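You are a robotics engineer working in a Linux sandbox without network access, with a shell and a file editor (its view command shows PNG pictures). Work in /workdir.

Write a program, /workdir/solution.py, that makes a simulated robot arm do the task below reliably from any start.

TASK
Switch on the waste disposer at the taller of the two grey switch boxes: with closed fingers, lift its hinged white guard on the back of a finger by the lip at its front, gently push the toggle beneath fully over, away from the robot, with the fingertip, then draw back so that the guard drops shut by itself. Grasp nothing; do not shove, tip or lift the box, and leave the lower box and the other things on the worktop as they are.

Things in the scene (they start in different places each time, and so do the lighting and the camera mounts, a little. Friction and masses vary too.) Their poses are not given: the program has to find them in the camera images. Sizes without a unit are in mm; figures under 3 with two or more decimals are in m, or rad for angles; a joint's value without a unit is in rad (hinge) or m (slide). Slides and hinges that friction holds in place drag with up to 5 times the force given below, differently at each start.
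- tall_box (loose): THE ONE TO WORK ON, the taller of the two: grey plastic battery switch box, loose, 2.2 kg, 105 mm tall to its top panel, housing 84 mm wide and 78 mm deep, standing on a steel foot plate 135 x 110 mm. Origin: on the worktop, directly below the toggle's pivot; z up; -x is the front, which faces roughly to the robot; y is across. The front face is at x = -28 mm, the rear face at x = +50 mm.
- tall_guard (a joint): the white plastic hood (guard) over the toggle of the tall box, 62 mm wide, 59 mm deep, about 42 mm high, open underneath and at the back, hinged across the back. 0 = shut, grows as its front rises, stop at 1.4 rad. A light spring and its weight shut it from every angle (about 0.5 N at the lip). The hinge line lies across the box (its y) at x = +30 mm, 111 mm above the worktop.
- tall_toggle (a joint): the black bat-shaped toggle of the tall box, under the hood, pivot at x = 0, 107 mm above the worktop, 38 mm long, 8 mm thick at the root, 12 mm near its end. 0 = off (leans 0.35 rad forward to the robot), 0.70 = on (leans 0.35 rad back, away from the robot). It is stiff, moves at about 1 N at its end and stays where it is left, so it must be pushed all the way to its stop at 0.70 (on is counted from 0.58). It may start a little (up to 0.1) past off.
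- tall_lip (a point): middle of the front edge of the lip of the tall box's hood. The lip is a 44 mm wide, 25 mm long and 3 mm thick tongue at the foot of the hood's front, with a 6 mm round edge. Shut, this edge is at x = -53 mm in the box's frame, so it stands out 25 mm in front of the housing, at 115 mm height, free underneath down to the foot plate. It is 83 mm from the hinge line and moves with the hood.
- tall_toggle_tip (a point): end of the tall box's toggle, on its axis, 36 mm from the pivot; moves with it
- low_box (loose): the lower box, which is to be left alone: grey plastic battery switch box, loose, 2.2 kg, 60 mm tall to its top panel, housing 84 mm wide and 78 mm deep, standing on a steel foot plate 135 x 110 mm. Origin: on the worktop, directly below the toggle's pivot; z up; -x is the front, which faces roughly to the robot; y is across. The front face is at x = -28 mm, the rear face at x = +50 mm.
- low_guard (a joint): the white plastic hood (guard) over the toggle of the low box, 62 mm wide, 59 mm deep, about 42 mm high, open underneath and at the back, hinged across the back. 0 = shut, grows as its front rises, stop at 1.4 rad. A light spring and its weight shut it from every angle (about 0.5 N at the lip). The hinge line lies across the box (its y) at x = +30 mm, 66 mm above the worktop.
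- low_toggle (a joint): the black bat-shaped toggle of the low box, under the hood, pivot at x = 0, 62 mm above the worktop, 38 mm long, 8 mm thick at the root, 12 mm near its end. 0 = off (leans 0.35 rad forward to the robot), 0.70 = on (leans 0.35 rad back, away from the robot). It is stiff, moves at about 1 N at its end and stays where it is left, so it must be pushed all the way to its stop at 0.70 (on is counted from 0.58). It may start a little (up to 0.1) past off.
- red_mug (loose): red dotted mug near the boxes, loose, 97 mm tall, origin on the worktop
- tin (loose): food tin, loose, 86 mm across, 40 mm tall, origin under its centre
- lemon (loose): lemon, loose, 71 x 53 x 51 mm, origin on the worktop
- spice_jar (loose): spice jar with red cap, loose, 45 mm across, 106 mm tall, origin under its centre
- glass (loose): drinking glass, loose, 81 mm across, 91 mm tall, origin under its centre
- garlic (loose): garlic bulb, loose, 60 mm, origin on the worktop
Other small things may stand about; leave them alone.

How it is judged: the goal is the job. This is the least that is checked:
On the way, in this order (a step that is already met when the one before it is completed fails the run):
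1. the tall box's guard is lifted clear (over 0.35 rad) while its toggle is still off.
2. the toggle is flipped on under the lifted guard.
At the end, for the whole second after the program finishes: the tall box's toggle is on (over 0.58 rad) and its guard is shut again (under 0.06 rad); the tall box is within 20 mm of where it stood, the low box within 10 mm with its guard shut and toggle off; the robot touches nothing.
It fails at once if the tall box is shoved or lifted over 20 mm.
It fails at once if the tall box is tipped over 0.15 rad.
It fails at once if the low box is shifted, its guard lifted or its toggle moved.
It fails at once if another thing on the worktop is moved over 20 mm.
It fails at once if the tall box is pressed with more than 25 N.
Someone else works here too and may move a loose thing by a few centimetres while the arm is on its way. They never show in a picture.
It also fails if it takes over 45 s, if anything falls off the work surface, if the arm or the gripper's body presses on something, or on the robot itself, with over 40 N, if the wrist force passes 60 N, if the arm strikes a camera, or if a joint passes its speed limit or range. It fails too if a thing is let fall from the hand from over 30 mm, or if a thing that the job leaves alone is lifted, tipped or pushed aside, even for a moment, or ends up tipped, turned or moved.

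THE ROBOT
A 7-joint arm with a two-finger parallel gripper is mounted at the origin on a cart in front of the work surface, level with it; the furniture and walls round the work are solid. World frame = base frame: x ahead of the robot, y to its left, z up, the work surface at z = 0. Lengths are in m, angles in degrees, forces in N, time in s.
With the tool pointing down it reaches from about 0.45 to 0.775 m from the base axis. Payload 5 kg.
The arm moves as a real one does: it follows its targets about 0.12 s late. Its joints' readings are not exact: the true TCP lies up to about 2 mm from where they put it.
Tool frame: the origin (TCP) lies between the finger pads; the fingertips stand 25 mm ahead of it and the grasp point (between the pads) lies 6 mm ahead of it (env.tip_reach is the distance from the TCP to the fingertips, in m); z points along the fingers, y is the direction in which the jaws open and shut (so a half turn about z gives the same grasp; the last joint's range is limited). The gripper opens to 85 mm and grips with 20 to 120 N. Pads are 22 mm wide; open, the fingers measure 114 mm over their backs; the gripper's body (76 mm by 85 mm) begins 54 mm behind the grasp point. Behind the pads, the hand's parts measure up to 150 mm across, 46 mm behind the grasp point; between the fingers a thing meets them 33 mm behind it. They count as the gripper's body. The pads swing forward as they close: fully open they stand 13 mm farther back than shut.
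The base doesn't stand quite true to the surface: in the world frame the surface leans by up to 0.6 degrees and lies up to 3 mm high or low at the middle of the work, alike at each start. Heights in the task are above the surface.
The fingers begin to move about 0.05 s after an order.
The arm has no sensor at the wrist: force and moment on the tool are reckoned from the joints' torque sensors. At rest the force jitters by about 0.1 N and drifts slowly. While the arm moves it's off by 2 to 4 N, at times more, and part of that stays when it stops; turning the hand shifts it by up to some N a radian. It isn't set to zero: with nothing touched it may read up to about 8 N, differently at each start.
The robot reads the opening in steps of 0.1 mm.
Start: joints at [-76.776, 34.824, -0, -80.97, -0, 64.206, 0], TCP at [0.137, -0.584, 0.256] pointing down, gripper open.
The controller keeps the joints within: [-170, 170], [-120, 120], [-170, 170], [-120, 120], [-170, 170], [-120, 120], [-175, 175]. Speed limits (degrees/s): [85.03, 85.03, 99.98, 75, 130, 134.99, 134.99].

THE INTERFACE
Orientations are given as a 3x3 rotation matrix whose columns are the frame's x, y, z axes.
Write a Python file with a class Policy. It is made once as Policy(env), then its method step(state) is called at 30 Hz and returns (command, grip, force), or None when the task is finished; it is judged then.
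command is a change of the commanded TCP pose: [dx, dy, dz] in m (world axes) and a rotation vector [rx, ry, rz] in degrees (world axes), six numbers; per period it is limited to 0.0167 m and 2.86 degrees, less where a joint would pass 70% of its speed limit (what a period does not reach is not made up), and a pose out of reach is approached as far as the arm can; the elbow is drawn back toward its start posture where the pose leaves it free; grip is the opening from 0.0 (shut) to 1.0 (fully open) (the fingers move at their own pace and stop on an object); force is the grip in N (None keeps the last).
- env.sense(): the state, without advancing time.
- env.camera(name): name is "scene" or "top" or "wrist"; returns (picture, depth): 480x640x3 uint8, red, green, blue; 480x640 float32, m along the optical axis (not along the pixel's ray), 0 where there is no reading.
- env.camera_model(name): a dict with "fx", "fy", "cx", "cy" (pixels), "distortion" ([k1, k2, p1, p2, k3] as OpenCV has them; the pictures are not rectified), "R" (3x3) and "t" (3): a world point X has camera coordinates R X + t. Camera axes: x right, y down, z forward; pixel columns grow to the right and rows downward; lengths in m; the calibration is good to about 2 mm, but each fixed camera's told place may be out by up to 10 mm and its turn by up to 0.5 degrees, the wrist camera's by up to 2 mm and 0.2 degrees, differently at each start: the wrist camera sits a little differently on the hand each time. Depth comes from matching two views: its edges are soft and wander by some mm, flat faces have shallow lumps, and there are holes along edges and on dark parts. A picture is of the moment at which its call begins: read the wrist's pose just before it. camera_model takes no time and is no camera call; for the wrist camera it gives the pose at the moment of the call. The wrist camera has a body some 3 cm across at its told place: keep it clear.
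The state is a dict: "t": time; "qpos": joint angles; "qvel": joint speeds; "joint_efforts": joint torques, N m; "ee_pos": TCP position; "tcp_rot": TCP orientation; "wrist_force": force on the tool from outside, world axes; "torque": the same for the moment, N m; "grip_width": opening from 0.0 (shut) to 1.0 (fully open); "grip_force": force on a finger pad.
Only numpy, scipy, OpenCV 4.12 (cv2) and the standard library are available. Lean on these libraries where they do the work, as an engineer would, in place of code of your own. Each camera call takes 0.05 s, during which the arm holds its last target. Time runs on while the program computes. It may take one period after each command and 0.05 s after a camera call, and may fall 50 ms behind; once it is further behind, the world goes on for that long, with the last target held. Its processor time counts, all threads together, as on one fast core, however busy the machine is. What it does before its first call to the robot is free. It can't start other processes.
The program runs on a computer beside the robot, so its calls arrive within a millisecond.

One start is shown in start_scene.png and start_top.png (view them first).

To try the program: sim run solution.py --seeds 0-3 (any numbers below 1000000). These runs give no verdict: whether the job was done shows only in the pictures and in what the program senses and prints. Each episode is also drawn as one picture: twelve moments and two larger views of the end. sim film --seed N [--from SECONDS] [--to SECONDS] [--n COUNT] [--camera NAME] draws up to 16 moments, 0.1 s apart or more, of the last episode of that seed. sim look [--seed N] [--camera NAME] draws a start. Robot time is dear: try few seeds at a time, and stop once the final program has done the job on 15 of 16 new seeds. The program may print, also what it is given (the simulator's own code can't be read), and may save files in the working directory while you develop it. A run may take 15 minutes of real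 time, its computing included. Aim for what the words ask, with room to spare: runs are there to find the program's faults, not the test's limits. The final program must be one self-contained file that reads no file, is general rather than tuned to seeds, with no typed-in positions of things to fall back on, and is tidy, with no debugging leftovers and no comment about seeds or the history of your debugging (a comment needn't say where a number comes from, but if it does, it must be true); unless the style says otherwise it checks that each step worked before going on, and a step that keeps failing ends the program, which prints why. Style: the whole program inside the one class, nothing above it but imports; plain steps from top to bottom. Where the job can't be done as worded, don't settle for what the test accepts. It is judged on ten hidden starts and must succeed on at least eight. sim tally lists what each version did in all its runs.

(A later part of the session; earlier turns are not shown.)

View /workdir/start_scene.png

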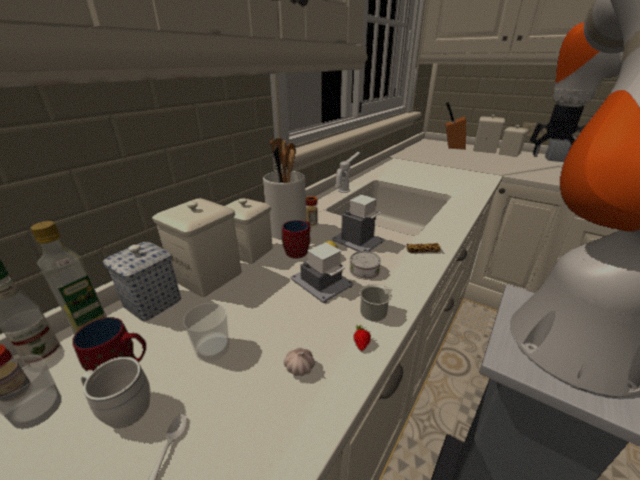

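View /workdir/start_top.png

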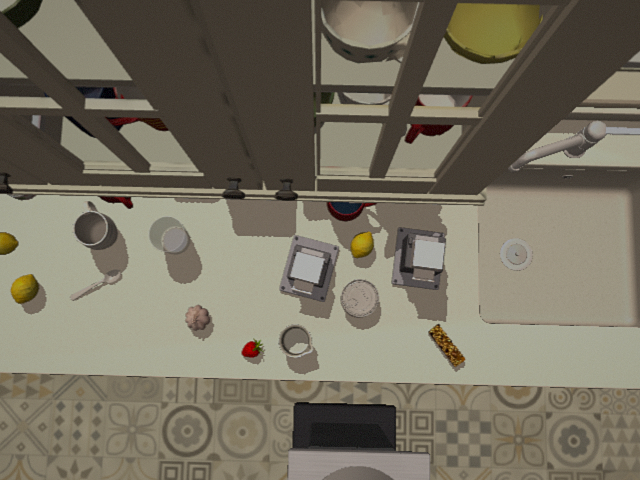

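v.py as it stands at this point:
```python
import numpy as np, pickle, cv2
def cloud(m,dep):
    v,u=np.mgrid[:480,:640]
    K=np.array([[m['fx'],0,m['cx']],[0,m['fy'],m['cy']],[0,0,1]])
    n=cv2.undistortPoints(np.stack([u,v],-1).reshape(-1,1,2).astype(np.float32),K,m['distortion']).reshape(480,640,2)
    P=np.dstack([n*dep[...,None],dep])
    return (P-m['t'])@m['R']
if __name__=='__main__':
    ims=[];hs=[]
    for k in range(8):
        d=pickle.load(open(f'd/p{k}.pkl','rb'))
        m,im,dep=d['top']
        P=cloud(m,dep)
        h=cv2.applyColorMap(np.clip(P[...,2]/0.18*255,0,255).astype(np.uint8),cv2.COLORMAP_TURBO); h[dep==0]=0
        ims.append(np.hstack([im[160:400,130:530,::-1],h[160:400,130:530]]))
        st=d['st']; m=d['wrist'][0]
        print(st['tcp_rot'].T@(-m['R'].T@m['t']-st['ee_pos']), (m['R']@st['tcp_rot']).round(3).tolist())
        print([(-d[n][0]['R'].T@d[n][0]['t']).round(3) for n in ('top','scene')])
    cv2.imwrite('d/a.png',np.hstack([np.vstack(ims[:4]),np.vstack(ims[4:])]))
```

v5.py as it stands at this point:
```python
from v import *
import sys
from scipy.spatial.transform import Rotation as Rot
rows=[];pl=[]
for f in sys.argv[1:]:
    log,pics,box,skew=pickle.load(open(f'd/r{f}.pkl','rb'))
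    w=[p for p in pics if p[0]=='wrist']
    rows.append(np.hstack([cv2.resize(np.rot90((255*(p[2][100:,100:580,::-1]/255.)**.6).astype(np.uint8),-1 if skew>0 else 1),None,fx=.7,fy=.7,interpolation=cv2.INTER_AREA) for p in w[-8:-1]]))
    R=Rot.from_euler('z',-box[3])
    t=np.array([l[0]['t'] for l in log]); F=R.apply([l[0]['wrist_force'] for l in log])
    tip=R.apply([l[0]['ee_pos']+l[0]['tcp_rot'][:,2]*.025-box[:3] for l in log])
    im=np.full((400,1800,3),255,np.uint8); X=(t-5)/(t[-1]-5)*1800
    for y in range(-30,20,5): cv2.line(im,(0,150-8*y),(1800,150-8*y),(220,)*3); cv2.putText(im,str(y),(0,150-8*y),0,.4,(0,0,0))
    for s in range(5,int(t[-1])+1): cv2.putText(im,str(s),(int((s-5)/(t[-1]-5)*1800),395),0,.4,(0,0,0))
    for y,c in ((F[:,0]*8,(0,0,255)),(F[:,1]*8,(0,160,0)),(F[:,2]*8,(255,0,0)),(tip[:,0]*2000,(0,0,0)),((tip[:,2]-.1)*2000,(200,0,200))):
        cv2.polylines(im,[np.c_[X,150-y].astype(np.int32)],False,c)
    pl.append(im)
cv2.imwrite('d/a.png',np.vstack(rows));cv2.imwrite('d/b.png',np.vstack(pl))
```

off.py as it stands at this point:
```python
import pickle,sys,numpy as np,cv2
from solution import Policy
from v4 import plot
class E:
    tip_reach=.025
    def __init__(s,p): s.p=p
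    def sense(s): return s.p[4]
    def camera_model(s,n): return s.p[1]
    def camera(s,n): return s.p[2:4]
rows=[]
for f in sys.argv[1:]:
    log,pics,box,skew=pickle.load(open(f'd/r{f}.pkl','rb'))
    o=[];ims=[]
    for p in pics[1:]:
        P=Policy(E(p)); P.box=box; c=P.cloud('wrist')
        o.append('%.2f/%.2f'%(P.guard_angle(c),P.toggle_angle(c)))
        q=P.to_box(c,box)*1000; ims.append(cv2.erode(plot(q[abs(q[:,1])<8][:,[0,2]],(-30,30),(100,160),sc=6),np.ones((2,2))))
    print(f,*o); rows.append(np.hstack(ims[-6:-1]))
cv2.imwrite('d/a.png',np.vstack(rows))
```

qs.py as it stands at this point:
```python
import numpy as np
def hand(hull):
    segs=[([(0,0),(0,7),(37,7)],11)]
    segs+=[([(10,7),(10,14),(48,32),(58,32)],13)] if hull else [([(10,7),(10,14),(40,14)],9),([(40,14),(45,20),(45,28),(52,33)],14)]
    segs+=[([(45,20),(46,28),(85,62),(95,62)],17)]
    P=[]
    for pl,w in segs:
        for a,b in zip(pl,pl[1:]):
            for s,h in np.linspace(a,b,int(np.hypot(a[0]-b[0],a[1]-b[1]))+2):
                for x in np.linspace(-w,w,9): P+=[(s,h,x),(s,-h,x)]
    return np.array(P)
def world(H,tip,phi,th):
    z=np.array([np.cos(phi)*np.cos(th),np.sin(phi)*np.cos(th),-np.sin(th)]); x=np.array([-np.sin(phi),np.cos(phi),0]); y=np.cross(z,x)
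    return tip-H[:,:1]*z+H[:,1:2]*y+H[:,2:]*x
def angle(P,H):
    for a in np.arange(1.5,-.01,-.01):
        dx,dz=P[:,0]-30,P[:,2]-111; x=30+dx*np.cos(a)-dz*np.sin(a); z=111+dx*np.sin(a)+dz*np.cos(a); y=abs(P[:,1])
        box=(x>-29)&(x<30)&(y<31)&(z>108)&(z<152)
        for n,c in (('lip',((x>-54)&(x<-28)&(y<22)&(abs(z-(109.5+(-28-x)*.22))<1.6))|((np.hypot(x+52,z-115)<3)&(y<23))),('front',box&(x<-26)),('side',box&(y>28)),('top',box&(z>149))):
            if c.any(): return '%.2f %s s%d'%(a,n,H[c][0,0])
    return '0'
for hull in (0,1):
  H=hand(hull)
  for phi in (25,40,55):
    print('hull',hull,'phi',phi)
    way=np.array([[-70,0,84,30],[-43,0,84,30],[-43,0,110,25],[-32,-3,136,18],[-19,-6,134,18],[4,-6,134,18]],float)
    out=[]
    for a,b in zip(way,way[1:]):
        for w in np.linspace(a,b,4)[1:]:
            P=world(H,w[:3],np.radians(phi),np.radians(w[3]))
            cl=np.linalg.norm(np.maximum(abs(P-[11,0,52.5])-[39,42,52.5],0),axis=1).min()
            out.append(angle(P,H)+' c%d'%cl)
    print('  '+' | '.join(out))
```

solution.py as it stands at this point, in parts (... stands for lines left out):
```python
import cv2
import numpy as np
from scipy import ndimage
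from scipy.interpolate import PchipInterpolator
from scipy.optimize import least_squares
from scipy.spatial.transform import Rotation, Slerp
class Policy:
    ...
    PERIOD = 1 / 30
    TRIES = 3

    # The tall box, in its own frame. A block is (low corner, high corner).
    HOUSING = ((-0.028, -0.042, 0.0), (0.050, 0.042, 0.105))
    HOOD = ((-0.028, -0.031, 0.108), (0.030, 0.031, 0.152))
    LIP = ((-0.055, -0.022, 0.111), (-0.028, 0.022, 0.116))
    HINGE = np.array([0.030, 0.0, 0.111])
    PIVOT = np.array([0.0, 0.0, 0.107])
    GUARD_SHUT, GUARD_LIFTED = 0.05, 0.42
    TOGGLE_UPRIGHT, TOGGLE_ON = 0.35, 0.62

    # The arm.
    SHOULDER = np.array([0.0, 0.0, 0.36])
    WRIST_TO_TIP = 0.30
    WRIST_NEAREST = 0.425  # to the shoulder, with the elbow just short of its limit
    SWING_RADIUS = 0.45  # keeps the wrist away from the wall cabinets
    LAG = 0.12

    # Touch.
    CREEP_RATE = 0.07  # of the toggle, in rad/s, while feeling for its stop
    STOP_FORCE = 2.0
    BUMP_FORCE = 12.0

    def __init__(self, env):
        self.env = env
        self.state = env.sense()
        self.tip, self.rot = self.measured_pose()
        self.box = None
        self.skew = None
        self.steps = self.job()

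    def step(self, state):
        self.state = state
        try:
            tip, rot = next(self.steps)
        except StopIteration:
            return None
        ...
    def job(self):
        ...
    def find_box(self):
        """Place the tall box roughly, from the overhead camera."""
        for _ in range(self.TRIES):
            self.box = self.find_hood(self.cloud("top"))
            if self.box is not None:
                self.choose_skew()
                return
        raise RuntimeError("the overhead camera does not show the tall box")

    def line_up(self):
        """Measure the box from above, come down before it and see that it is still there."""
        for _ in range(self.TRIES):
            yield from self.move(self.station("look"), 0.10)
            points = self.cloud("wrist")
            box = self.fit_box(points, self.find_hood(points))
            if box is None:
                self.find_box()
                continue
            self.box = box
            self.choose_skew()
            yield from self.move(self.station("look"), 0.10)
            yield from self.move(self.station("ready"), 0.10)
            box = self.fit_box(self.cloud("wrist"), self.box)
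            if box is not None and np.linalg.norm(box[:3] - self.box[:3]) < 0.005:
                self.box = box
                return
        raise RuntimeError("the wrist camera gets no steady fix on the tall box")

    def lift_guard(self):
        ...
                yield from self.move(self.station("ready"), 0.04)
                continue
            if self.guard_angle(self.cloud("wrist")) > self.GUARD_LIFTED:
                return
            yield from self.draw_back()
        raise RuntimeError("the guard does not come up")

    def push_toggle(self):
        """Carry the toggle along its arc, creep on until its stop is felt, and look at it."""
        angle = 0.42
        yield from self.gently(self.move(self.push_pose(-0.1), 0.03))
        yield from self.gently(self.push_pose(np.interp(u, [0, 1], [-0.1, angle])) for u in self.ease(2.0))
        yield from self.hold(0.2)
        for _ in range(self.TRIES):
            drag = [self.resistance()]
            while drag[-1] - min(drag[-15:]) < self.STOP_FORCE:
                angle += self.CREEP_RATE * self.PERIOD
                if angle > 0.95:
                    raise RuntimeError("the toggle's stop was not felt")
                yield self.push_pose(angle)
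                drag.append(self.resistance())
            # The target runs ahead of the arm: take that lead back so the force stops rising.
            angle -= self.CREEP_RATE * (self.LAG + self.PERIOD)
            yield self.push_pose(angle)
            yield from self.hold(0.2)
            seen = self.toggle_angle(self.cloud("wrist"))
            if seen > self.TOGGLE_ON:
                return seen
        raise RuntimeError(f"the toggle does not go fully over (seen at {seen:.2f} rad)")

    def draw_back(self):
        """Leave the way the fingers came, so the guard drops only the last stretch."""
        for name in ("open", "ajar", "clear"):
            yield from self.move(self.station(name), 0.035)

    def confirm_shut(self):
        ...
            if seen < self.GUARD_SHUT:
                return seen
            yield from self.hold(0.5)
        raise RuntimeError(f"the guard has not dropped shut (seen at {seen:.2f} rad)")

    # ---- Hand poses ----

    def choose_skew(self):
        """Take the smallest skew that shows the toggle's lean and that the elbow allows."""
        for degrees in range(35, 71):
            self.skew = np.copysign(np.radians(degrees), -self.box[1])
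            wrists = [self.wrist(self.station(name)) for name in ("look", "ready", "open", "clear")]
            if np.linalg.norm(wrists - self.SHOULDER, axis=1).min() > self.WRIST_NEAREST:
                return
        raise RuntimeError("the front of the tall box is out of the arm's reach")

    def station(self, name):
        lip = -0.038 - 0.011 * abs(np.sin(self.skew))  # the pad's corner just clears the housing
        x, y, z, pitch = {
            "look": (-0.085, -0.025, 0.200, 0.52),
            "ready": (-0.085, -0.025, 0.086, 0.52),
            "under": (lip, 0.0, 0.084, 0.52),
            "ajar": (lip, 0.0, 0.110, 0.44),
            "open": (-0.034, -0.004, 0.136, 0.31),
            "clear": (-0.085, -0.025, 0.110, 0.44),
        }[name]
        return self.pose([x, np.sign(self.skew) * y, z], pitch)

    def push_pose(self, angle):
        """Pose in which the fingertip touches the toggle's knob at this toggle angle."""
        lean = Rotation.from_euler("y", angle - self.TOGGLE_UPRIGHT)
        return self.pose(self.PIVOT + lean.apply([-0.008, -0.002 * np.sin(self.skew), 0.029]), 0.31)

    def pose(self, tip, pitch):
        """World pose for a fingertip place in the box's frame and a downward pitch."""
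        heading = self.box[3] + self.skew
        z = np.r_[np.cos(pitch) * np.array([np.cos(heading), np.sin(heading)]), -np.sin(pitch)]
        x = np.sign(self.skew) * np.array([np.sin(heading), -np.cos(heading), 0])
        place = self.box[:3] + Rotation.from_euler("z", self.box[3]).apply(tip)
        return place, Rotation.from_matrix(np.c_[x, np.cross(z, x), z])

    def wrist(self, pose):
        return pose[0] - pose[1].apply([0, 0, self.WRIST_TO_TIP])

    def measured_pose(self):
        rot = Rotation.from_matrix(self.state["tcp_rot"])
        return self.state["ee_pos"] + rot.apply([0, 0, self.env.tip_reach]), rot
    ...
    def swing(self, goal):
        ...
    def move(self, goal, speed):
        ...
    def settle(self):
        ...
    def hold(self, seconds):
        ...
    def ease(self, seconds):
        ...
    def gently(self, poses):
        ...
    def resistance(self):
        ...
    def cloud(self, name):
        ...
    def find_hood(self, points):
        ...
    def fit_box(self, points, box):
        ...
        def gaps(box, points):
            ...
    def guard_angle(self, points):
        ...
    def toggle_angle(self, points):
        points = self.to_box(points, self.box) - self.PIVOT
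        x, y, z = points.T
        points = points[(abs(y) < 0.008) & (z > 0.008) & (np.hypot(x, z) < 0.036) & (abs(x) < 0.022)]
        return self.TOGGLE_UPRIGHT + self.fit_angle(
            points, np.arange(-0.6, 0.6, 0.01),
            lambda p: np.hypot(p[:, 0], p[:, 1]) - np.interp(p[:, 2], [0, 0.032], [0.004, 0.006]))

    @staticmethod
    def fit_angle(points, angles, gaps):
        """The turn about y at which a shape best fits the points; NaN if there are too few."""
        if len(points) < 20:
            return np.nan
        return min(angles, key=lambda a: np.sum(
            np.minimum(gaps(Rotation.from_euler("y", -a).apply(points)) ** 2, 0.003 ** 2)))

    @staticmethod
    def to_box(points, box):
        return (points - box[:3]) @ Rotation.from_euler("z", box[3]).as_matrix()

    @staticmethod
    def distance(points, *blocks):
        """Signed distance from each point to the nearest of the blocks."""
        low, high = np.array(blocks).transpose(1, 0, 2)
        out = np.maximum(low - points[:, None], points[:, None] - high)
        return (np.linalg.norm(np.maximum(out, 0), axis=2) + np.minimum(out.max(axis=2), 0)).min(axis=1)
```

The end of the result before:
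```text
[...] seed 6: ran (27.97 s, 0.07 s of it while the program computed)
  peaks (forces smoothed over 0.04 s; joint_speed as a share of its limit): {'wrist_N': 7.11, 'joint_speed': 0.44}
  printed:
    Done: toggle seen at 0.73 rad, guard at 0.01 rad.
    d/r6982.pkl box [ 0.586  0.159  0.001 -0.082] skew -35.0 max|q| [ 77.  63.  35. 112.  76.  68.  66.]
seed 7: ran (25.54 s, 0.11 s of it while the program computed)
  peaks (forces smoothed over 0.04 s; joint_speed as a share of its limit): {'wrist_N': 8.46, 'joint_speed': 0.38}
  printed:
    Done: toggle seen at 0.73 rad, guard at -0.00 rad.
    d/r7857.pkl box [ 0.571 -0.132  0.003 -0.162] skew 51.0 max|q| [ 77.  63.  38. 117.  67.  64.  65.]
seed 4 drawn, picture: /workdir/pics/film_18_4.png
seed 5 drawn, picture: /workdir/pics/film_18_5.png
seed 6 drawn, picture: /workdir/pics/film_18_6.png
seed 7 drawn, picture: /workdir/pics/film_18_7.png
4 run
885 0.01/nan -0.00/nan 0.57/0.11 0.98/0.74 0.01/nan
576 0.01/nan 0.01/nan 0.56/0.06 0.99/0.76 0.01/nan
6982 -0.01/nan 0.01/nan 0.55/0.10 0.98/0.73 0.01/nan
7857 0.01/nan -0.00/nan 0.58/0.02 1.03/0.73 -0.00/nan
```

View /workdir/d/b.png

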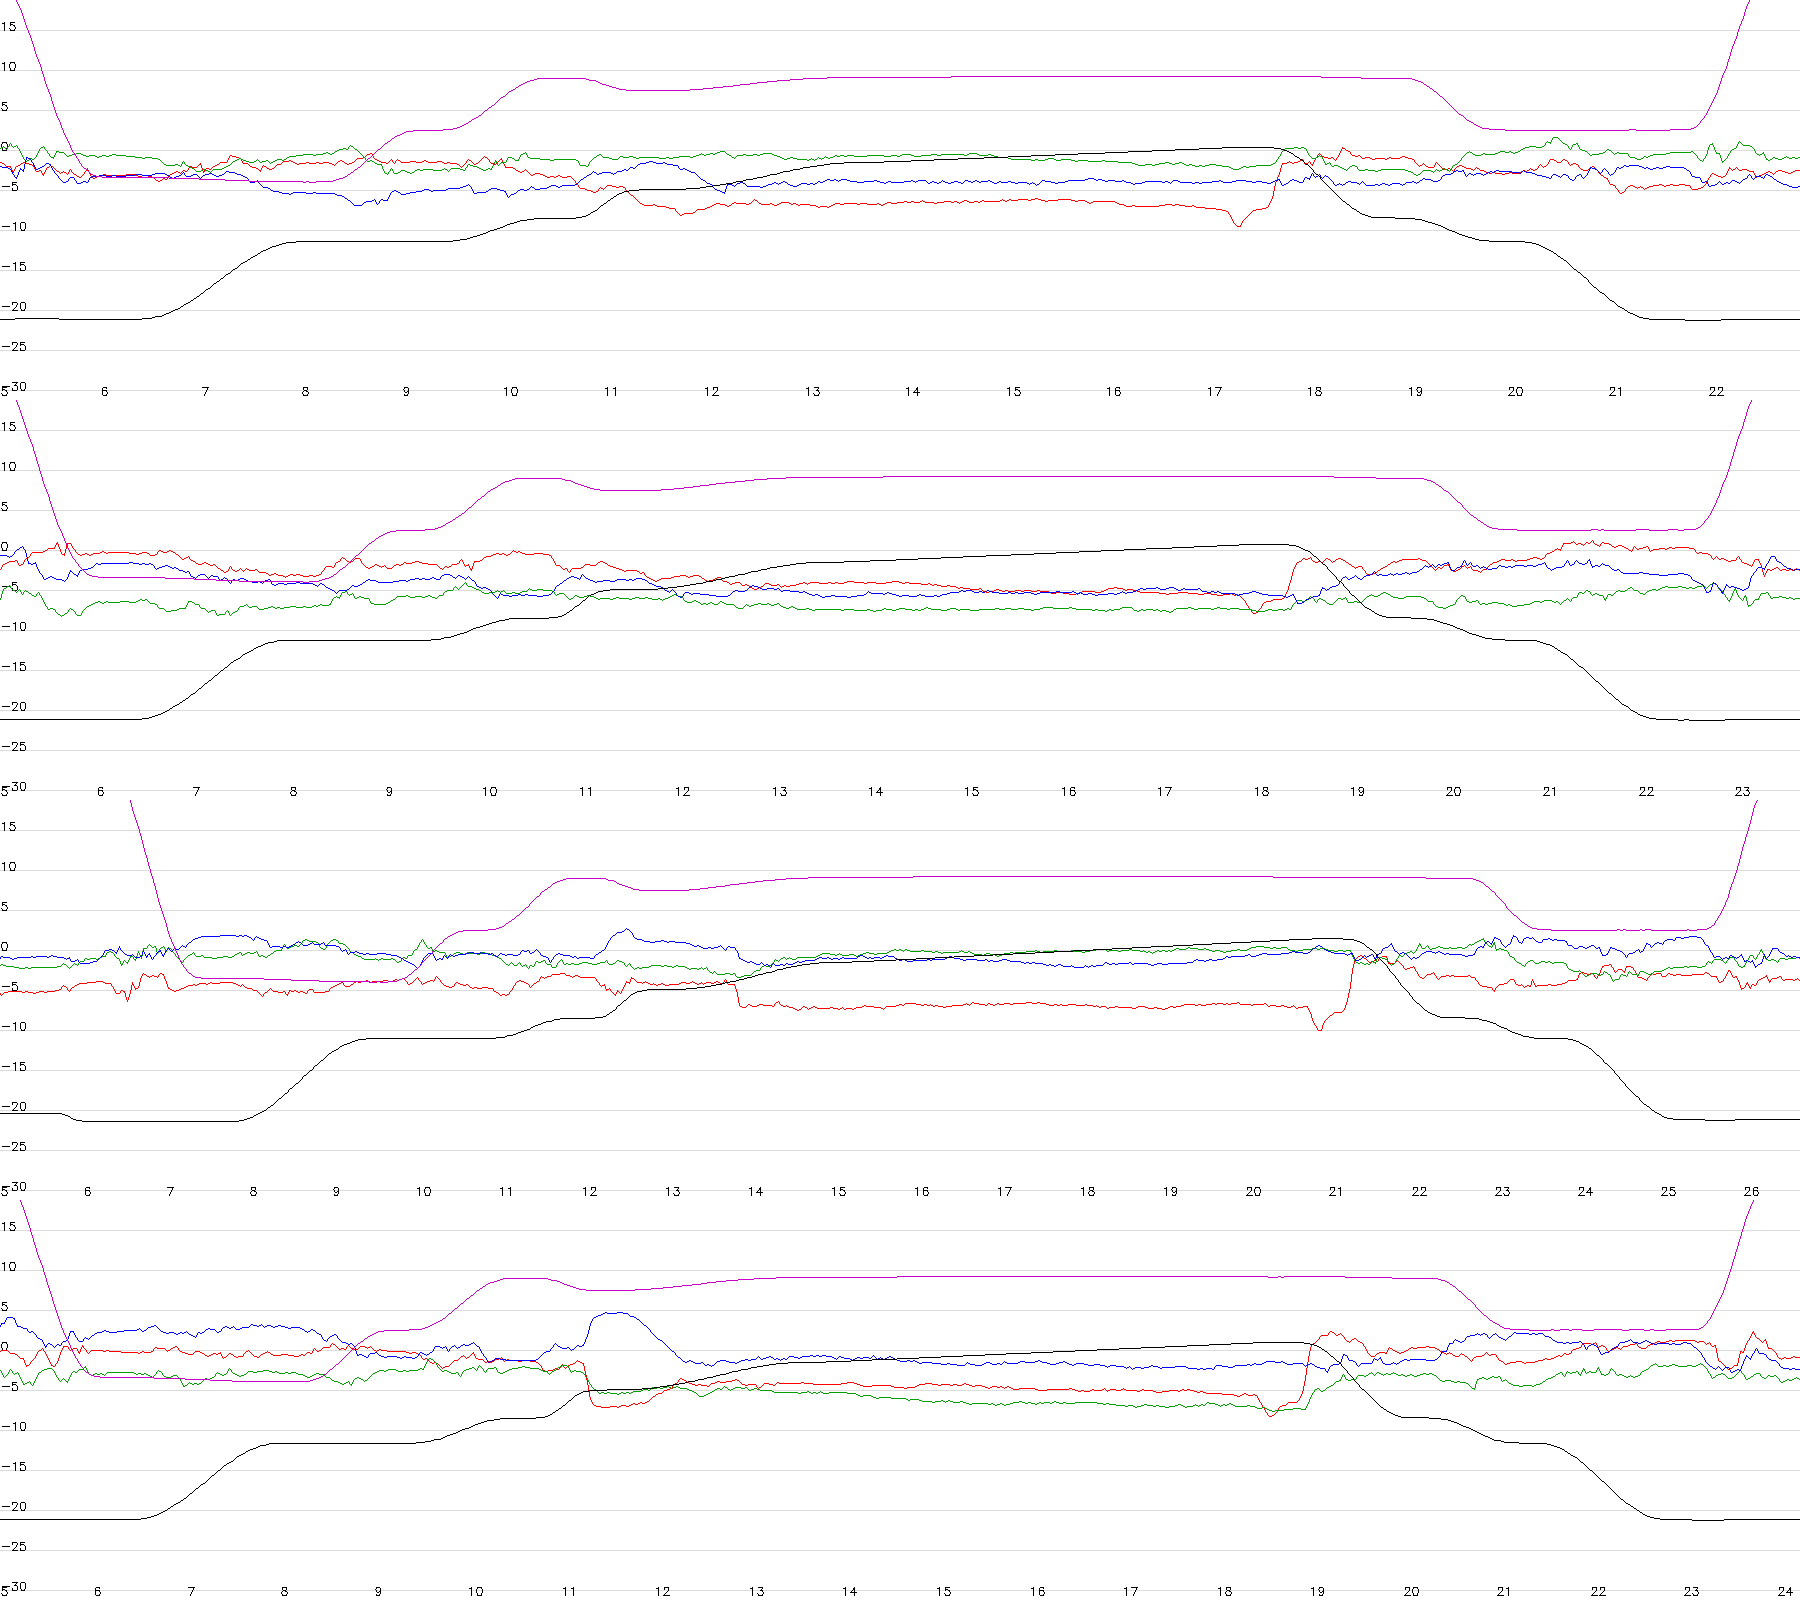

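```bash
cd /workdir; sed -i 's/"open": (-0.034, -0.004, 0.136, 0.31)/"open": (-0.033, -0.004, 0.130, 0.31)/; s/GUARD_LIFTED = 0.05, 0.42/GUARD_LIFTED = 0.05, 0.40/; s/TOGGLE_ON = 0.35, 0.62/TOGGLE_ON = 0.35, 0.66/; s/drag\[-15:\]/drag[-24:]/' solution.py
python3 - <<'E'
s=open('dbg_tail.py').read()
s=s.replace("            f='d/r","            b=s.fit_box(s.cloud('wrist'),s.box); print('shift mm',((b-s.box)*1000).round(1),'top->wrist',((s.box-s.pics[1][5])*1000).round()); s.cloud('top')\n            f='d/r")
open('dbg_tail.py','w').write(s)
E
cat > v6.py <<'E'
from v import *
import sys
rows=[]
for f in sys.argv[1:]:
    log,pics,box,skew=pickle.load(open(f'd/r{f}.pkl','rb'))
    a,b=pics[0][2][170:400,100:540,::-1],pics[-1][2][170:400,100:540,::-1]
    w=[cv2.resize(np.rot90((255*(p[2][140:440,140:440,::-1]/255.)**.6).astype(np.uint8),-1 if skew>0 else 1),(230,230)) for p in pics[-5:-2]]
    rows.append(np.hstack([a,cv2.absdiff(a,b)]+w))
cv2.imwrite('d/a.png',np.vstack(rows))
E
cat solution.py dbg_tail.py > dbg.py; sim run dbg.py --seeds 20-25 | tee d/out; ids=$(grep -o 'd/r[0-9]*' d/out | cut -c4-); python3 off.py $ids; python3 v6.py $ids
```

View /workdir/d/a.png

```text
seed 20: ran (26.07 s, 0.13 s of it while the program computed)
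  peaks (forces smoothed over 0.04 s; joint_speed as a share of its limit): {'wrist_N': 8.22, 'joint_speed': 0.38}
  printed:
    Done: toggle seen at 0.72 rad, guard at 0.01 rad.
    shift mm [ 0.4  0.3  0.3 -0.9] top->wrist [ 1.  8.  3. -4.]
    d/r7962.pkl box [ 0.578 -0.229  0.003  0.018] skew 35.0 max|q| [ 81.  66.  38. 112.  60.  64.  56.]
seed 21: ran (27.12 s, 0.12 s of it while the program computed)
  peaks (forces smoothed over 0.04 s; joint_speed as a share of its limit): {'wrist_N': 6.81, 'joint_speed': 0.44}
  printed:
    Done: toggle seen at 0.72 rad, guard at 0.01 rad.
    shift mm [-0.5 -0.6 -0.3 -0.3] top->wrist [ -8. -12.   1. -29.]
    d/r7632.pkl box [ 0.564  0.139  0.001 -0.141] skew -35.0 max|q| [ 77.  62.  33. 112.  75.  69.  68.]
seed 22: ran (25.65 s, 0.12 s of it while the program computed)
  peaks (forces smoothed over 0.04 s; joint_speed as a share of its limit): {'wrist_N': 8.72, 'joint_speed': 0.38}
  printed:
    Done: toggle seen at 0.77 rad, guard at 0.01 rad.
    shift mm [ 0.5 -0.4  0.7 -0.1] top->wrist [ -0.   2.   2. -26.]
    d/r8950.pkl box [ 0.581 -0.118  0.002  0.094] skew 35.0 max|q| [ 77.  64.  39. 115.  72.  64.  68.]
seed 23: ran (27.64 s, 0.07 s of it while the program computed)
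  peaks (forces smoothed over 0.04 s; joint_speed as a share of its limit): {'wrist_N': 3.91, 'joint_speed': 0.44}
  printed:
    Done: toggle seen at 0.76 rad, guard at 0.01 rad.
    shift mm [-0.5 -0.5 -0.1 -0.2] top->wrist [-6.  2.  1. 12.]
    d/r5623.pkl box [ 0.597  0.195  0.001 -0.241] skew -35.0 max|q| [ 77.  67.  34. 112.  65.  75.  53.]
seed 24: ran (25.27 s, 0.14 s of it while the program computed)
  peaks (forces smoothed over 0.04 s; joint_speed as a share of its limit): {'wrist_N': 6.14, 'joint_speed': 0.37}
  printed:
    Done: toggle seen at 0.75 rad, guard at 0.01 rad.
    shift mm [ 0.5 -0.2  0.5  0.3] top->wrist [  8. -10.   3. -22.]
    d/r1655.pkl box [ 0.591 -0.17   0.003  0.005] skew 35.0 max|q| [ 78.  65.  39. 114.  72.  64.  66.]
seed 25: ran (27.51 s, 0.11 s of it while the program computed)
  peaks (forces smoothed over 0.04 s; joint_speed as a share of its limit): {'wrist_N': 7.89, 'joint_speed': 0.44}
  printed:
    Done: toggle seen at 0.78 rad, guard at 0.01 rad.
    shift mm [-0.8 -0.3 -0.   2.9] top->wrist [  5.   1.  -0. -11.]
    d/r6408.pkl box [ 0.559  0.118 -0.    -0.084] skew -37.0 max|q| [ 77.  59.  30. 117.  82.  68.  73.]
seed 20 drawn, picture: /workdir/pics/film_24_20.png
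seed 21 drawn, picture: /workdir/pics/film_24_21.png
seed 22 drawn, picture: /workdir/pics/film_24_22.png
seed 23 drawn, picture: /workdir/pics/film_24_23.png
seed 24 drawn, picture: /workdir/pics/film_24_24.png
seed 25 drawn, picture: /workdir/pics/film_24_25.png
6 run
7962 0.01/nan 0.01/nan 0.51/0.08 1.01/0.72 0.01/nan 0.01/nan 0.17/nan
7632 -0.01/nan 0.01/nan 0.48/0.11 0.96/0.72 0.01/nan -0.00/nan 0.43/nan
8950 0.01/nan 0.01/nan 0.50/0.11 0.99/0.77 0.01/nan 0.02/nan 0.14/nan
5623 -0.00/nan 0.01/nan 0.48/0.12 0.98/0.76 0.01/nan -0.00/nan -0.08/nan
1655 0.02/nan -0.00/nan 0.52/0.10 1.02/0.75 0.01/nan 0.02/nan -0.10/nan
6408 -0.00/nan 0.01/nan 0.47/0.14 0.94/0.78 0.01/nan -0.00/nan -0.10/nan
```

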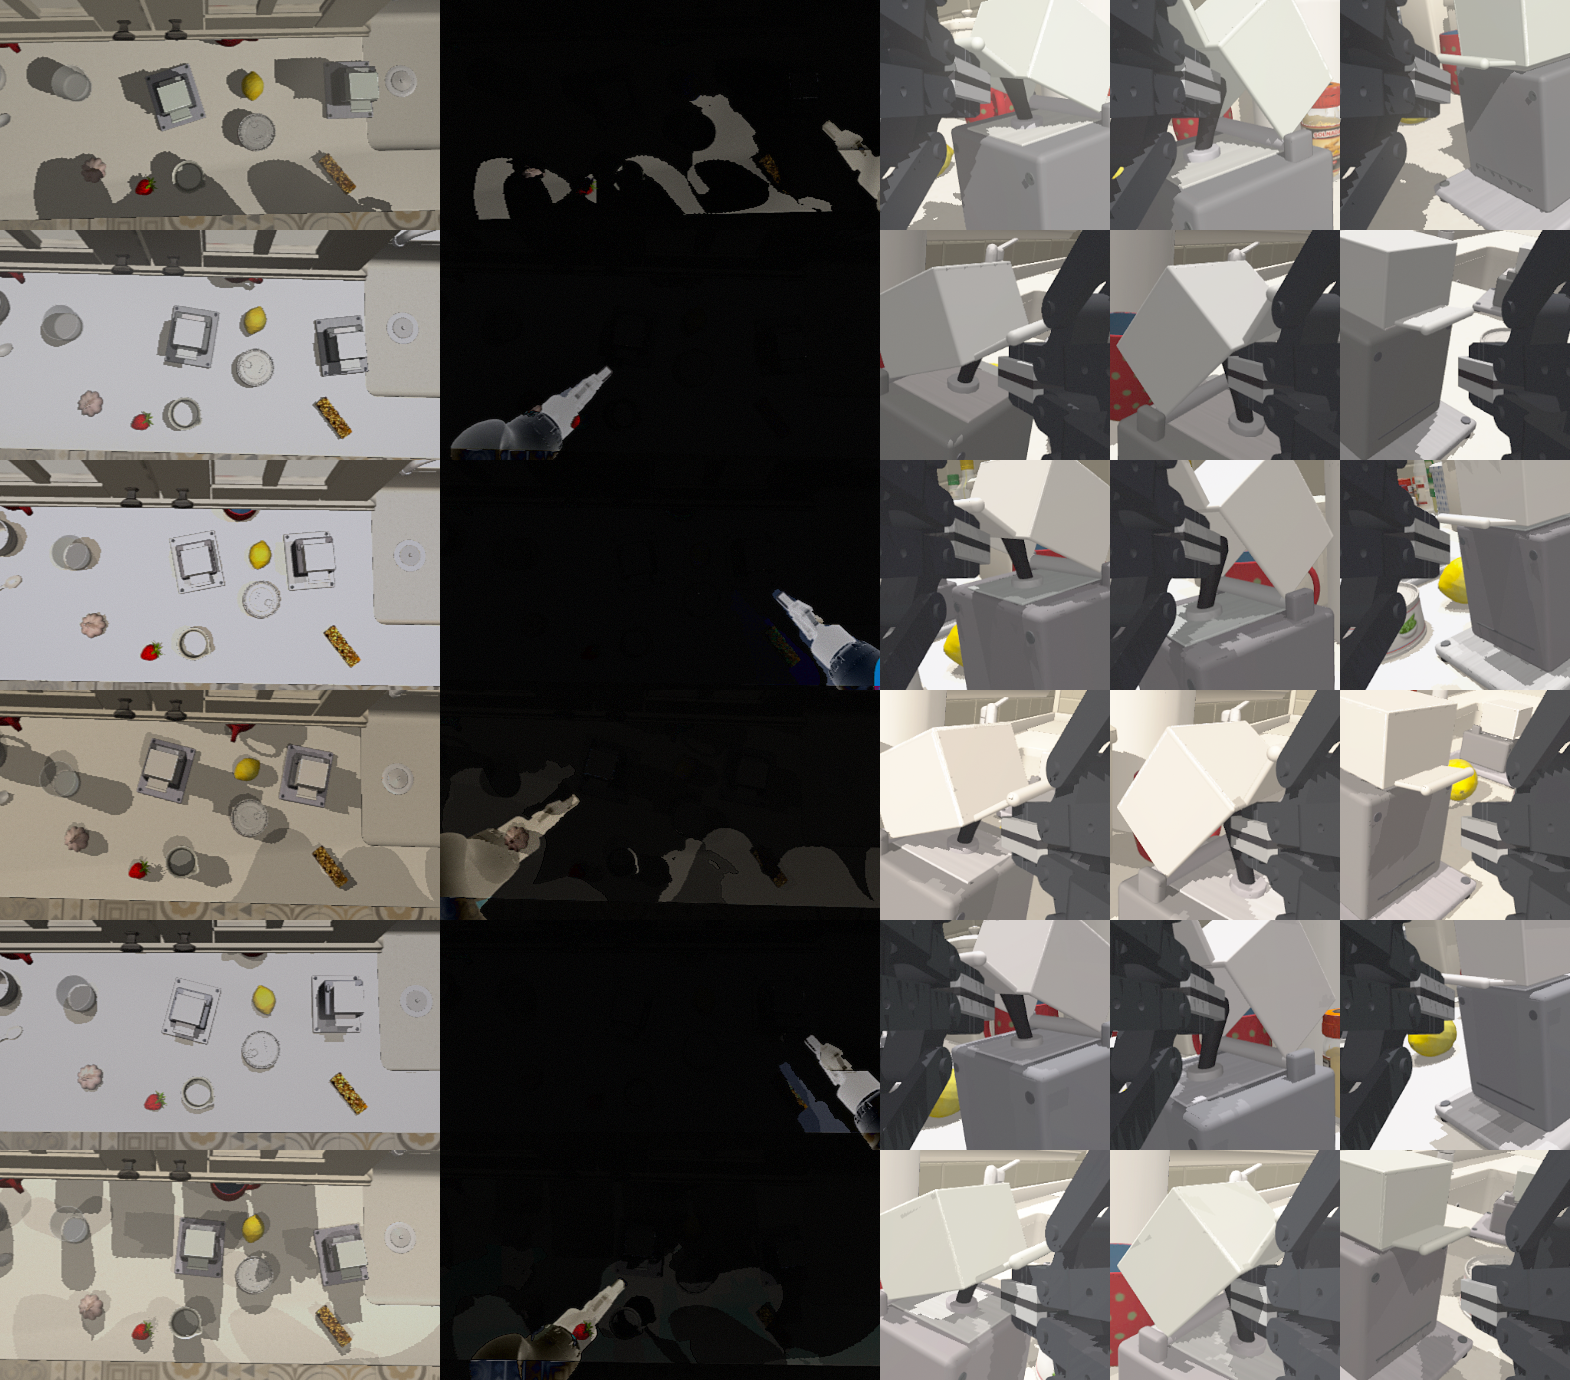

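```bash
cd /workdir; cat > rc.py <<'E'
import numpy as np
from solution import Policy
P=Policy.__new__(Policy)
for x in (.50,.52,.55):
  for y in (-.08,-.12,-.2):
    o=[]
    for yaw in (-.35,0,.35):
        P.box=np.array([x,y,0,yaw]); r=[]
        for n in ("look","ready","open","clear"):
            for d in range(20,100):
                P.skew=np.radians(d)
                if np.linalg.norm(P.wrist(P.station(n))-P.SHOULDER)>P.WRIST_NEAREST: break
            r.append(d)
        o.append(r)
    print(x,y,o)
E
python3 rc.py; sed -i 's/for phi in (25,40,55)/for phi in (65,75)/' qs.py; python3 qs.py
```

```text
0.5 -0.08 [[84, 79, 70, 79], [58, 54, 48, 53], [31, 27, 26, 27]]
0.5 -0.12 [[77, 72, 64, 72], [51, 46, 42, 46], [24, 20, 20, 20]]
0.5 -0.2 [[62, 58, 51, 58], [35, 31, 29, 31], [20, 20, 20, 20]]
0.52 -0.08 [[80, 76, 67, 76], [55, 51, 45, 50], [28, 24, 23, 24]]
0.52 -0.12 [[74, 70, 61, 69], [48, 44, 39, 44], [21, 20, 20, 20]]
0.52 -0.2 [[59, 55, 48, 55], [33, 29, 27, 29], [20, 20, 20, 20]]
0.55 -0.08 [[76, 72, 62, 71], [50, 46, 41, 46], [24, 20, 20, 20]]
0.55 -0.12 [[69, 65, 57, 65], [44, 40, 35, 40], [20, 20, 20, 20]]
0.55 -0.2 [[56, 52, 45, 52], [30, 26, 23, 26], [20, 20, 20, 20]]
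hull 0 phi 65
  0 c21 | -0.00 lip s32 c12 | 0.02 lip s36 c3 | 0.11 lip s34 c3 | 0.20 lip s28 c4 | 0.29 lip s25 c5 | 0.40 lip s20 c7 | 0.51 lip s10 c13 | 0.64 lip s10 c20 | 0.68 lip s10 c20 | 0.73 lip s10 c19 | 0.79 lip s10 c18 | 0.88 front s16 c18 | 0.96 front s26 c18 | 1.08 side s26 c17
hull 0 phi 75
  0 c21 | -0.00 lip s32 c12 | 0.02 lip s36 c3 | 0.12 lip s29 c3 | 0.22 lip s27 c3 | 0.32 lip s27 c4 | 0.43 lip s23 c7 | 0.55 lip s24 c12 | 0.66 lip s12 c20 | 0.70 lip s10 c20 | 0.75 lip s10 c19 | 0.81 lip s11 c18 | 0.91 front s20 c18 | 1.02 side s26 c18 | 1.15 side s26 c18
hull 1 phi 65
  0.03 lip s25 c21 | 0.19 lip s40 c12 | 0.24 lip s43 c3 | 0.30 lip s40 c3 | 0.38 lip s38 c4 | 0.45 lip s34 c5 | 0.53 lip s27 c7 | 0.62 lip s24 c12 | 0.71 lip s18 c19 | 0.75 lip s16 c17 | 0.80 lip s16 c16 | 0.85 lip s13 c15 | 0.97 front s17 c15 | 1.10 front s24 c14 | 1.22 front s26 c14
hull 1 phi 75
  0.14 lip s36 c20 | 0.21 lip s41 c11 | 0.25 lip s44 c2 | 0.32 lip s34 c3 | 0.40 lip s32 c3 | 0.48 lip s32 c4 | 0.57 lip s28 c5 | 0.66 lip s25 c11 | 0.75 lip s21 c17 | 0.80 lip s22 c17 | 0.84 lip s17 c16 | 0.90 lip s18 c15 | 1.03 front s22 c15 | 1.16 front s26 c15 | 1.28 front s28 c15
```

```bash
cd /workdir; python3 - <<'E'
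s=open('solution.py').read()
def cut(a,b,new):
    global s
    i=s.index(a); j=s.index(b,i); s=s[:i]+new+s[j:]
s=s.replace("        self.skew = None\n","").replace("                self.choose_skew()\n","").replace("            self.choose_skew()\n","")
s=s.replace("TOGGLE_ON = 0.35, 0.66","TOGGLE_ON = 0.35, 0.63")
cut("    def push_toggle","    def draw_back",'''    def push_toggle(self):
        """Carry the toggle along its arc, creep on until its stop is felt, let go and look."""
        free, angle = -0.1, 0.42
        yield from self.gently(self.move(self.push_pose(free), 0.02))
        for _ in range(self.TRIES):
            yield from self.gently(self.arc(free, angle))
            drag = [self.resistance()]
            while drag[-1] - min(drag[-24:]) < self.STOP_FORCE:
                angle += self.CREEP_RATE * self.PERIOD
                if angle > 0.95:
                    raise RuntimeError("the toggle's stop was not felt")
                yield self.push_pose(angle)
                drag.append(self.resistance())
            # The target runs ahead of the arm: take that lead back so the force stops rising.
            angle -= self.CREEP_RATE * (self.LAG + self.PERIOD)
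            free = angle - 0.2
            yield from self.arc(angle, free)
            seen = self.toggle_angle(self.cloud("wrist"))
            if seen > self.TOGGLE_ON:
                return seen
        raise RuntimeError(f"the toggle does not go fully over (seen at {seen:.2f} rad)")

''')
cut("    def choose_skew","    def wrist(",'''    def station(self, name):
        """Pose at a named place before the box, with the least skew that the elbow allows."""
        x, y, z, pitch = self.STATIONS[name]
        side = -np.copysign(1.0, self.box[1])  # from the outside, away from the other box
        for skew in self.SKEWS:
            heading = self.box[3] + side * skew
            ahead = np.r_[np.cos(pitch) * np.array([np.cos(heading), np.sin(heading)]), -np.sin(pitch)]
            across = side * np.array([np.sin(heading), -np.cos(heading), 0])
            rot = Rotation.from_matrix(np.c_[across, np.cross(ahead, across), ahead])
            tip = self.to_world([x - self.FINGER_HALF_WIDTH * np.sin(skew), side * y, z], self.box)
            if np.linalg.norm(self.wrist((tip, rot)) - self.SHOULDER) > self.WRIST_NEAREST:
                return tip, rot
        raise RuntimeError("the front of the tall box is out of the arm's reach")

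    def push_pose(self, angle):
        """Pose, without turning the hand, in which the fingertip meets the knob at this toggle angle."""
        knob = Rotation.from_euler("y", angle - self.TOGGLE_UPRIGHT).apply(self.KNOB_TOUCH)
        return self.to_world(self.PIVOT + knob, self.box), self.rot

''')
s=s.replace('''    @staticmethod
    def distance''','''    @staticmethod
    def to_world(points, box):
        return box[:3] + Rotation.from_euler("z", box[3]).apply(points)

    @staticmethod
    def distance''')
s=s.replace('''    LAG = 0.12
''','''    LAG = 0.12
    FINGER_HALF_WIDTH = 0.016  # over the links behind the pads
    SKEWS = np.radians(np.arange(35, 86))

    # Places for the fingers' leading edge in the box's frame, and their downward pitch.
    STATIONS = {
        "look": (-0.080, -0.025, 0.200, 0.52),
        "ready": (-0.080, -0.025, 0.086, 0.52),
        "under": (-0.035, 0.0, 0.084, 0.52),
        "ajar": (-0.035, 0.0, 0.110, 0.44),
        "open": (-0.023, -0.002, 0.130, 0.31),
        "clear": (-0.080, -0.025, 0.110, 0.44),
    }
    KNOB_TOUCH = np.array([-0.009, 0.0, 0.029])  # middle of the fingertip, in the toggle's frame
''')
open('solution.py','w').write(s)
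d=open('dbg_tail.py').read()
d=d.replace("            b=s.fit_box","            z=s.station('open')[1].as_matrix()[:,2]; s.skew=np.arctan2(z[1],z[0])-s.box[3]\n            b=s.fit_box")
open('dbg_tail.py','w').write(d)
open('stress.py','w').write(s+d+'''
    first=True
    def find_box(s):
        Base.find_box(s)
        if s.first:
            s.first=False; r=np.random.default_rng(int(abs(s.box[1])*1e6)); a=r.uniform(0,6.28)
            s.box=s.box+[.05*np.cos(a),.05*np.sin(a),0,r.uniform(-.2,.2)]; s.WRIST_NEAREST=.50
        else: print('top camera again')
''')
E
sim run stress.py --seeds 4-7 | tee d/out; ids=$(grep -o 'd/r[0-9]*' d/out | cut -c4-); python3 off.py $ids; python3 v5.py $ids 2>/dev/null;  python3 v6.py $ids
```

View /workdir/d/a.png

```text
seed 4: stopped at 12.22 s: the program stopped with an error, or used up its computing time (12.22 s, 0.09 s of it while the program computed)
  peaks (forces smoothed over 0.04 s; joint_speed as a share of its limit): {'wrist_N': 4.17, 'joint_speed': 0.38}
  printed:
    Traceback (most recent call last):
      File "/workdir/stress.py", line 352, in step
        r=Base.step(s,st); s.log.append((st,s.tip.copy()))
      File "/workdir/stress.py", line 66, in step
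        tip, rot = next(self.steps)
                   ~~~~^^^^^^^^^^^^
      File "/workdir/stress.py", line 85, in job
        toggle = yield from self.push_toggle()
                 ^^^^^^^^^^^^^^^^^^^^^^^^^^^^^
      File "/workdir/stress.py", line 141, in push_toggle
        yield from self.gently(self.arc(free, angle))
                               ^^^^^^^^
    AttributeError: 'Policy' object has no attribute 'arc'
seed 5: stopped at 12.18 s: the program stopped with an error, or used up its computing time (12.18 s, 0.08 s of it while the program computed)
  peaks (forces smoothed over 0.04 s; joint_speed as a share of its limit): {'wrist_N': 3.55, 'joint_speed': 0.38}
  printed:
    Traceback (most recent call last):
      File "/workdir/stress.py", line 352, in step
        r=Base.step(s,st); s.log.append((st,s.tip.copy()))
      File "/workdir/stress.py", line 66, in step
        tip, rot = next(self.steps)
                   ~~~~^^^^^^^^^^^^
      File "/workdir/stress.py", line 85, in job
        toggle = yield from self.push_toggle()
                 ^^^^^^^^^^^^^^^^^^^^^^^^^^^^^
      File "/workdir/stress.py", line 141, in push_toggle
        yield from self.gently(self.arc(free, angle))
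                               ^^^^^^^^
    AttributeError: 'Policy' object has no attribute 'arc'
seed 6: stopped at 13.32 s: the program stopped with an error, or used up its computing time (13.32 s, 0.12 s of it while the program computed)
  peaks (forces smoothed over 0.04 s; joint_speed as a share of its limit): {'wrist_N': 1.19, 'joint_speed': 0.45}
  printed:
    Traceback (most recent call last):
      File "/workdir/stress.py", line 352, in step
        r=Base.step(s,st); s.log.append((st,s.tip.copy()))
      File "/workdir/stress.py", line 66, in step
        tip, rot = next(self.steps)
                   ~~~~^^^^^^^^^^^^
      File "/workdir/stress.py", line 85, in job
        toggle = yield from self.push_toggle()
                 ^^^^^^^^^^^^^^^^^^^^^^^^^^^^^
      File "/workdir/stress.py", line 141, in push_toggle
        yield from self.gently(self.arc(free, angle))
                               ^^^^^^^^
    AttributeError: 'Policy' object has no attribute 'arc'
seed 7: stopped at 12.78 s: the program stopped with an error, or used up its computing time (12.78 s, 0.12 s of it while the program computed)
  peaks (forces smoothed over 0.04 s; joint_speed as a share of its limit): {'wrist_N': 7.44, 'joint_speed': 0.37}
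  printed:
    Traceback (most recent call last):
      File "/workdir/stress.py", line 352, in step
        r=Base.step(s,st); s.log.append((st,s.tip.copy()))
      File "/workdir/stress.py", line 66, in step
        tip, rot = next(self.steps)
                   ~~~~^^^^^^^^^^^^
      File "/workdir/stress.py", line 85, in job
        toggle = yield from self.push_toggle()
                 ^^^^^^^^^^^^^^^^^^^^^^^^^^^^^
      File "/workdir/stress.py", line 141, in push_toggle
        yield from self.gently(self.arc(free, angle))
                               ^^^^^^^^
    AttributeError: 'Policy' object has no attribute 'arc'
    top camera again
seed 4 drawn, picture: /workdir/pics/film_28_4.png
seed 5 drawn, picture: /workdir/pics/film_28_5.png
seed 6 drawn, picture: /workdir/pics/film_28_6.png
seed 7 drawn, picture: /workdir/pics/film_28_7.png
4 run
Traceback (most recent call last):
  File "/workdir/off.py", line 19, in <module>
    cv2.imwrite('d/a.png',np.vstack(rows))
                          ~~~~~~~~~^^^^^^
ValueError: need at least one array to concatenate
Traceback (most recent call last):
  File "/workdir/v6.py", line 9, in <module>
    cv2.imwrite('d/a.png',np.vstack(rows))
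                          ~~~~~~~~~^^^^^^
ValueError: need at least one array to concatenate
```

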